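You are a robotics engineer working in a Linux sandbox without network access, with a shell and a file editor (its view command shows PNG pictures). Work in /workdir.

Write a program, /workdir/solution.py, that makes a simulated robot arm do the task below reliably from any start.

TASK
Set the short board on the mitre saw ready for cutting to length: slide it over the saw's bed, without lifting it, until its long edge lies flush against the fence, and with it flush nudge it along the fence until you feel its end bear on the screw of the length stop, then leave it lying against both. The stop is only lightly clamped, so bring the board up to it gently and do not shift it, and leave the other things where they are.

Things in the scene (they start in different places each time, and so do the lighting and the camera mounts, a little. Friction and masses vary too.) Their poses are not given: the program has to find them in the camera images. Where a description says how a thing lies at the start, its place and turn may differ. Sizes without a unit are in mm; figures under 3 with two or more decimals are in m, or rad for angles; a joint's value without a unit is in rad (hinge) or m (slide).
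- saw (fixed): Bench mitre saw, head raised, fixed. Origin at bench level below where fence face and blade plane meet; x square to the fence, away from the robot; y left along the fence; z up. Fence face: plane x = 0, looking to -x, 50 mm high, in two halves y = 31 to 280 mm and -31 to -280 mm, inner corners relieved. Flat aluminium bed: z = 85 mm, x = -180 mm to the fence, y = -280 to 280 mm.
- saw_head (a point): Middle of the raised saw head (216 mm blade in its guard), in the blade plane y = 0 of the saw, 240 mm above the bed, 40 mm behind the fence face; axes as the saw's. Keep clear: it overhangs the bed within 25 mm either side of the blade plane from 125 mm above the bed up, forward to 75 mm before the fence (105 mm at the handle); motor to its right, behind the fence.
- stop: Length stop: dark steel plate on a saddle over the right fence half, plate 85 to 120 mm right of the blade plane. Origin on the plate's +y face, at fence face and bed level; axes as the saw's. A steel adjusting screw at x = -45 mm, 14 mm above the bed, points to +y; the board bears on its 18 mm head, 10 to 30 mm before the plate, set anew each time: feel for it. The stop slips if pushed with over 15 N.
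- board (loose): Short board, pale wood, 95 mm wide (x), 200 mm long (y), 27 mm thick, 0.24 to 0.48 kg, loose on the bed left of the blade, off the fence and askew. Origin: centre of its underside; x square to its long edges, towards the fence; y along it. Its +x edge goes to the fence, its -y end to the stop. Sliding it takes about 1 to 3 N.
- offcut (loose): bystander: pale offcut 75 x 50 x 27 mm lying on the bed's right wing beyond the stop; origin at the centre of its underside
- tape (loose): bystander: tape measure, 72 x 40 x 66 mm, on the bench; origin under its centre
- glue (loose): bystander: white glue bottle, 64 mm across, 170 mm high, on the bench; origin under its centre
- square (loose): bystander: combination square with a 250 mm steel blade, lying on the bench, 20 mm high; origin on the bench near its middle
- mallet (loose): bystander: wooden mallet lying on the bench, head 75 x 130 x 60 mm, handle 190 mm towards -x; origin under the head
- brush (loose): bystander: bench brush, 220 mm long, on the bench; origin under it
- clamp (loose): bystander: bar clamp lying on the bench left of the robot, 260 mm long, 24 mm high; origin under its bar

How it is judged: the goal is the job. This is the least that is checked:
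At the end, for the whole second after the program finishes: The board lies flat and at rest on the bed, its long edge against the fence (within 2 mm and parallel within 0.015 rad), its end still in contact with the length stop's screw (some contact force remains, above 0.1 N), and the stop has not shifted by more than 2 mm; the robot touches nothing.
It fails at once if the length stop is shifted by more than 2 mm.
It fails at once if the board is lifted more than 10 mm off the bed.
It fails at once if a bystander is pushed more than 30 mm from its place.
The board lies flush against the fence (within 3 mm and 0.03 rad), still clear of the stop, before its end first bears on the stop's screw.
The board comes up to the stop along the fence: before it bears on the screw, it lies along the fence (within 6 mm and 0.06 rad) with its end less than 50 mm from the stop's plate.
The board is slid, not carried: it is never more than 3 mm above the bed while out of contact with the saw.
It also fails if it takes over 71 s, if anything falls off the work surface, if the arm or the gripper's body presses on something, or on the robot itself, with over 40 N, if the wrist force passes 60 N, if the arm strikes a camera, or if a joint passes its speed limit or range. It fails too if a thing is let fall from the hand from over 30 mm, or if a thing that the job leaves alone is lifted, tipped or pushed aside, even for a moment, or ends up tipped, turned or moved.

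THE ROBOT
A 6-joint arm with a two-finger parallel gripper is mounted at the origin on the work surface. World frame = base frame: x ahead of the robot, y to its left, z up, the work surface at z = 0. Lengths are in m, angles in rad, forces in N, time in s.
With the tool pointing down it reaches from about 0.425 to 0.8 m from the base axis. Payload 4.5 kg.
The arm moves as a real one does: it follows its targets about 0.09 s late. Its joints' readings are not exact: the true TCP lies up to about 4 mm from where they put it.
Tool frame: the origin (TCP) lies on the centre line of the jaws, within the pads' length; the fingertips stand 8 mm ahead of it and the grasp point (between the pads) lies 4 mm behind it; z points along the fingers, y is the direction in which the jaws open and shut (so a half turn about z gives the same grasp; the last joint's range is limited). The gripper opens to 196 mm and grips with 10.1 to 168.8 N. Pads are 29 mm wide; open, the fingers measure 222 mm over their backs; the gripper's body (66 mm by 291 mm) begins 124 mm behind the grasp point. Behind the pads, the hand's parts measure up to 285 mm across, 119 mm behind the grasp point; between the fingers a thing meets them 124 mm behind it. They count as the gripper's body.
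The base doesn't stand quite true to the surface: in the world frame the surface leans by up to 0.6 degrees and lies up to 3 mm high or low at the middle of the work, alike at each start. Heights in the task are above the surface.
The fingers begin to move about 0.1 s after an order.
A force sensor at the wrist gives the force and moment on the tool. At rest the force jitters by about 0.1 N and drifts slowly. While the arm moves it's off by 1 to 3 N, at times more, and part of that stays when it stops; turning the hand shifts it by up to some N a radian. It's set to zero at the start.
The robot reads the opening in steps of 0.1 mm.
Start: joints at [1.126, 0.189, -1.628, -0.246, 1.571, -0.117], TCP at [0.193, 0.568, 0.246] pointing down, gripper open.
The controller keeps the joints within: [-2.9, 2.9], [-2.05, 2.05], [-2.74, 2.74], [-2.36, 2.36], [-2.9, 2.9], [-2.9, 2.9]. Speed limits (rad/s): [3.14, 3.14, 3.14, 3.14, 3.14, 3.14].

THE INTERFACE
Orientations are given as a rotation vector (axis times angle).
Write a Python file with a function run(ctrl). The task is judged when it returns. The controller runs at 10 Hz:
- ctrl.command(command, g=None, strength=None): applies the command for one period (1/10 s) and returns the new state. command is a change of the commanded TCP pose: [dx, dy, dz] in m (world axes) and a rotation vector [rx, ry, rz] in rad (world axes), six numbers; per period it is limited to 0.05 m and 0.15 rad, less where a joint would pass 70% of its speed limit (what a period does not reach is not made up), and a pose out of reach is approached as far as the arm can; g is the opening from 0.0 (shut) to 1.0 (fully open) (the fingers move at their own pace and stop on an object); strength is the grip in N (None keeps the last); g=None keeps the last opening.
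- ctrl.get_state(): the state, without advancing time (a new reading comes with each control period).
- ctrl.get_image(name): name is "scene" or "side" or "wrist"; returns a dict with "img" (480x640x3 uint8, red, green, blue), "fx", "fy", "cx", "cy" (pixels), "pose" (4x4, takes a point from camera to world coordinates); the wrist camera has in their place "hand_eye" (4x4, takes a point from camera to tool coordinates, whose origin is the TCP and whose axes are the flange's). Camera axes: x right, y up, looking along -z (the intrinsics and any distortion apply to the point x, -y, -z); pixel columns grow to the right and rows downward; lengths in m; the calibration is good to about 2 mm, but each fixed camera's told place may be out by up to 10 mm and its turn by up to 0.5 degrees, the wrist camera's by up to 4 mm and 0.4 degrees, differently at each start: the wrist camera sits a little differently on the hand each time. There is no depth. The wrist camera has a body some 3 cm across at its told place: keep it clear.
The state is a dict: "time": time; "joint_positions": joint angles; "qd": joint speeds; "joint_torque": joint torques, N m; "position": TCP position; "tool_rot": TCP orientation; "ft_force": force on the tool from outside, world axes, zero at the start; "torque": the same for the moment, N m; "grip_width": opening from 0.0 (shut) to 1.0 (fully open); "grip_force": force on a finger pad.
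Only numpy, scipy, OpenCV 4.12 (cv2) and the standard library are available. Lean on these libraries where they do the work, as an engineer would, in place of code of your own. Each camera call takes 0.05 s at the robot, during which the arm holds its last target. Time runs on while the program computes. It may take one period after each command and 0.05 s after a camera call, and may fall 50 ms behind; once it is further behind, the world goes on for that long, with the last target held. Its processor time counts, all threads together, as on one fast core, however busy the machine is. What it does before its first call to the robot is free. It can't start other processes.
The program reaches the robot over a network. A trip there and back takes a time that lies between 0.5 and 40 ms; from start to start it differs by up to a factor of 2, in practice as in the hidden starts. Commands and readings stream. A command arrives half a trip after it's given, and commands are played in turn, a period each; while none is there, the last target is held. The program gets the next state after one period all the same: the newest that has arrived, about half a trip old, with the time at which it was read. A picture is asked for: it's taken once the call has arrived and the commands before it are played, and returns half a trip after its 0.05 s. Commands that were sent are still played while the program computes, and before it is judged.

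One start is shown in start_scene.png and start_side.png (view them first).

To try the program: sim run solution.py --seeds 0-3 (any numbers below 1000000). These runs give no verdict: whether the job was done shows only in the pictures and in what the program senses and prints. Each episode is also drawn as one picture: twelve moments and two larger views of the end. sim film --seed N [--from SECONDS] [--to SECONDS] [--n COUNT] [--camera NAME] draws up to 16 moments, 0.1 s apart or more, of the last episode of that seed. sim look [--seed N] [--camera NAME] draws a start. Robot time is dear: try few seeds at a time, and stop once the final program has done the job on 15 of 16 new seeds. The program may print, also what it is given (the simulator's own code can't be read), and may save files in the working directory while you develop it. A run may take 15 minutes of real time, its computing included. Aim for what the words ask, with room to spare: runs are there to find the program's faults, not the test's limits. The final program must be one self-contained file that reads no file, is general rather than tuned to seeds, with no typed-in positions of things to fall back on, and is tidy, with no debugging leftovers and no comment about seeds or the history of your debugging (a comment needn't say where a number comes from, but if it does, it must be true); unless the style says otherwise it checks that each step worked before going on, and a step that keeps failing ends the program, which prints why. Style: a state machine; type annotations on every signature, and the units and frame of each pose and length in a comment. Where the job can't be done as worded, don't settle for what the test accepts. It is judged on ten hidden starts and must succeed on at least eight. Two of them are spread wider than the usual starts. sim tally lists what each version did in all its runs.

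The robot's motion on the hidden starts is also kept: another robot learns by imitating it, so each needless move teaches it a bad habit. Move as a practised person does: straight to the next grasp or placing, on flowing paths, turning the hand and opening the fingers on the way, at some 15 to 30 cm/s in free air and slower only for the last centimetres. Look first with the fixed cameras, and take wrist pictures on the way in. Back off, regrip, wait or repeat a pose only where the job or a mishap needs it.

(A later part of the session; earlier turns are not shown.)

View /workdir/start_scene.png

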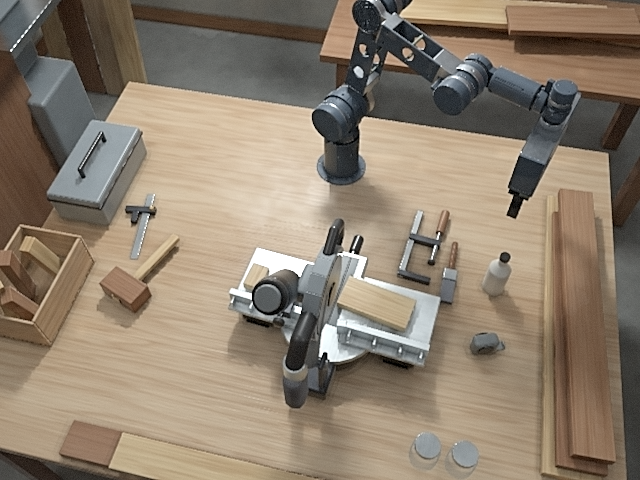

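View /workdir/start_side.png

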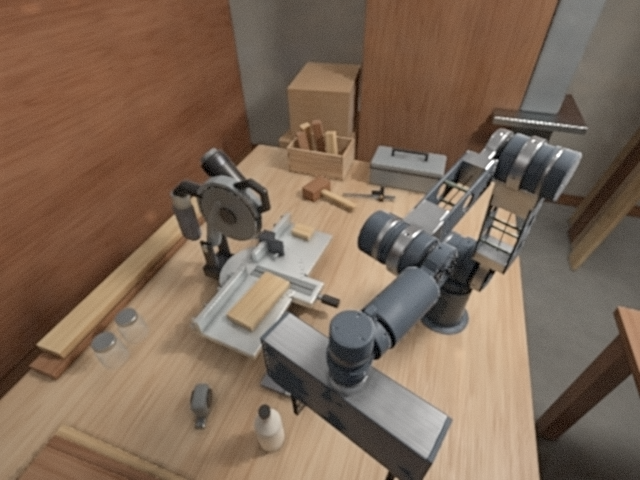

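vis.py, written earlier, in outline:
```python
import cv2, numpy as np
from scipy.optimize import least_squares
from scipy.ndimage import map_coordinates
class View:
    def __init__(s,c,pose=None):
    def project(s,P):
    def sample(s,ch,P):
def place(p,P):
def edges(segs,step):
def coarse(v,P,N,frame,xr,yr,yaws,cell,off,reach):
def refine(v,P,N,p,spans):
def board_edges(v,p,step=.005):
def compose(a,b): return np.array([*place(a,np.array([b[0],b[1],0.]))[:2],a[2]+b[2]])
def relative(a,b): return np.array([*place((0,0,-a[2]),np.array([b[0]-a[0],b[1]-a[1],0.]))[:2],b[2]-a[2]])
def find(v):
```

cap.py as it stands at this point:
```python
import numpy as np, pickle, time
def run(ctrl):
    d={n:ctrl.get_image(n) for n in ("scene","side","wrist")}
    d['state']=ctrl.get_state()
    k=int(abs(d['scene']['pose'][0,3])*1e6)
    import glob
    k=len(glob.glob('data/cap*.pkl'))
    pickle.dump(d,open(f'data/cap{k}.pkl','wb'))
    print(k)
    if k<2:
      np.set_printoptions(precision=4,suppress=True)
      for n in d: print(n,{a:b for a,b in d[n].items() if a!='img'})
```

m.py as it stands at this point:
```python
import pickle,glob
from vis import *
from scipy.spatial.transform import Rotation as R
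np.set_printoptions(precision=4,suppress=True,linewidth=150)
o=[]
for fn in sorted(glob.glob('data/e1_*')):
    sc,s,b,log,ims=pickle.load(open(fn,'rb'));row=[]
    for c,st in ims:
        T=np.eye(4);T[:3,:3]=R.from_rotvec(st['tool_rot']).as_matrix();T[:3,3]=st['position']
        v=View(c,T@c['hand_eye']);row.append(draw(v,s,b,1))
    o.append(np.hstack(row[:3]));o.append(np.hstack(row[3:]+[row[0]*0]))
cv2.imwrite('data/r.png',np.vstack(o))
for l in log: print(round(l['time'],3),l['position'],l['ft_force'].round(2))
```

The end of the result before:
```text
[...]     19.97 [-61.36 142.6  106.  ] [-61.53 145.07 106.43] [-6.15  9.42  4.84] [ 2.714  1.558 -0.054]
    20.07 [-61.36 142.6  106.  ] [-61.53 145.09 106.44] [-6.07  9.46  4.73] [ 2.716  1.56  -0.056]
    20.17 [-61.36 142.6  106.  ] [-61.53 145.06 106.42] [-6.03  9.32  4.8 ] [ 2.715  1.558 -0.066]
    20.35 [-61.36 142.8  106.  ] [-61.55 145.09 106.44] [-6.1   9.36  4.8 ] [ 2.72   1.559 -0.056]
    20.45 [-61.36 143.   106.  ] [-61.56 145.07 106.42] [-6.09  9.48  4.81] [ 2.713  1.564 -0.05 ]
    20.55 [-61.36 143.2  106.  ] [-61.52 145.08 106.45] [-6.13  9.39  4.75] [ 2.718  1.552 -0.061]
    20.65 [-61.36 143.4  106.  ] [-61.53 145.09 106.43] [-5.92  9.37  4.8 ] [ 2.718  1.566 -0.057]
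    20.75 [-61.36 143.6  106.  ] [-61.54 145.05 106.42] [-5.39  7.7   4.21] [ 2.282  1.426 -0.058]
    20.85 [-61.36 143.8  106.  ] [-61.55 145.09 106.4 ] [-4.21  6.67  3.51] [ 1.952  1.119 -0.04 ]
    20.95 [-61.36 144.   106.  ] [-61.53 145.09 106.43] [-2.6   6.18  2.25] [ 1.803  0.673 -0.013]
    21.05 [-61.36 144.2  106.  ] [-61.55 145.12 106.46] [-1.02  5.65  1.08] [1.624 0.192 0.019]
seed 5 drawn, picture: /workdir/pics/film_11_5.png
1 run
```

```bash
cd /workdir; cat > m.py <<'E'
import pickle,time,glob
from vis import *
from scipy.spatial.transform import Rotation as R
D=[pickle.load(open(f'data/cap{k}.pkl','rb')) for k in range(8)]
o=[];o2=[]
for d in D:
    s,b,f,g=find(View(d['scene']));rb=relative(s,b)
    v=View(d['side'])
    P,N=board_edges(v,b);P=place(rb,P);N=place((0,0,rb[2]),N)
    P2,N2=edges([((-.17,-.28),(-.04,-.28),(0,-1),BED_Z)],.005)
    P=np.vstack([P,P2]);N=np.vstack([N,N2])
    g=np.arange(-.03,.0301,.002);best=max(((np.clip(v.sample(v.wood,place(compose(s,(x,y,0)),P+.007*N))-v.sample(v.wood,place(compose(s,(x,y,0)),P-.007*N)),-.1,.1).mean(),x,y) for x in g for y in g))
    s2=compose(s,(best[1],best[2],0))
    s3,f=refine(v,P,N,s2,(.016,.014));print(np.round(best,3),relative(s,s3).round(3),f)
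    o2.append(draw(v,s3,compose(s3,rb),3)[570:970,550:1030])
    X,Z=np.meshgrid(np.arange(.06,-.12,-.000375),np.arange(.2,.05,-.000375))
    W=place(s3,np.stack([X,X*0-.1,Z],-1))
    im=np.stack([v.sample(v.img[...,c].astype('f4'),W) for c in (2,1,0)],-1)[:400,:480];im=np.clip(im*130/im.mean(),0,255).astype('u1')
    for x in (0,-.045): cv2.line(im,(int((.06-x)/.000375),0),(int((.06-x)/.000375),400),(0,0,255))
    for z in (.085,.099,.135): cv2.line(im,(0,int((.2-z)/.000375)),(480,int((.2-z)/.000375)),(0,0,255))
    o.append(im)
cv2.imwrite('data/r.png',np.vstack([np.hstack(o[:4]),np.hstack(o[4:]),np.hstack(o2[:4]),np.hstack(o2[4:])]))
sc,sd,s,b,log,ims=pickle.load(open(glob.glob('data/e2*')[0],'rb'));row=[]
for c,st in ims:
        T=np.eye(4);T[:3,:3]=R.from_rotvec(st['tool_rot']).as_matrix();T[:3,3]=st['position']
        v=View(c,T@c['hand_eye']);row.append(draw(v,s,b,1))
cv2.imwrite('data/r2.png',np.vstack([np.hstack(row[:2]),np.hstack(row[2:])]))
for fn in glob.glob('data/e1*'):
    log=pickle.load(open(fn,'rb'))[3];print(np.array([l['torque'] for l in log[30::8]]).round(2).T)
E
python3 m.py
```

View /workdir/data/r.png

View /workdir/data/r2.png

View /workdir/pics/film_11_5.png

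```text
[ 0.066  0.    -0.006] [-0.007 -0.013 -0.07 ] 0.4117647058823529
[0.079 0.016 0.   ] [0.013 0.003 0.002] 0.6323529411764706
[ 0.058 -0.016 -0.002] [-0.018 -0.005 -0.025] 0.3088235294117647
[0.067 0.01  0.002] [0.008 0.003 0.009] 0.6102941176470589
[0.07  0.008 0.01 ] [ 0.005  0.008 -0.026] 0.6764705882352942
[0.07  0.002 0.018] [ 0.001  0.02  -0.025] 0.47058823529411764
[ 0.072 -0.01   0.002] [-0.011  0.002 -0.023] 0.47794117647058826
[ 0.081  0.012 -0.002] [ 0.017 -0.002  0.019] 0.7720588235294118
[[-0.1   0.05 -0.03 -0.04 -0.06 -0.07 -0.03  0.05 -0.   -0.02 -0.01 -0.01
  -0.02 -0.03 -0.02 -0.02 -0.02 -0.03]
 [-0.05 -0.01 -0.01 -0.01  0.02 -0.01  0.01 -0.05 -0.01  0.03 -0.01 -0.
   0.   -0.    0.03  0.02  0.    0.02]
 [ 0.02  0.02  0.02  0.03  0.03  0.01  0.01 -0.    0.01 -0.    0.    0.01
   0.01  0.01 -0.01  0.01  0.01  0.  ]]
[[-0.07  0.06 -0.01  0.01 -0.02 -0.09  0.02 -0.01 -0.   -0.01  0.01  0.02
   0.   -0.    0.01 -0.01 -0.01 -0.01]
 [-0.06 -0.03 -0.07 -0.02 -0.    0.11 -0.01 -0.01 -0.01  0.   -0.   -0.02
  -0.01 -0.02 -0.01 -0.02  0.    0.  ]
 [ 0.01  0.    0.    0.01 -0.    0.    0.   -0.    0.01  0.01  0.01  0.01
   0.01  0.01  0.    0.    0.    0.  ]]
```

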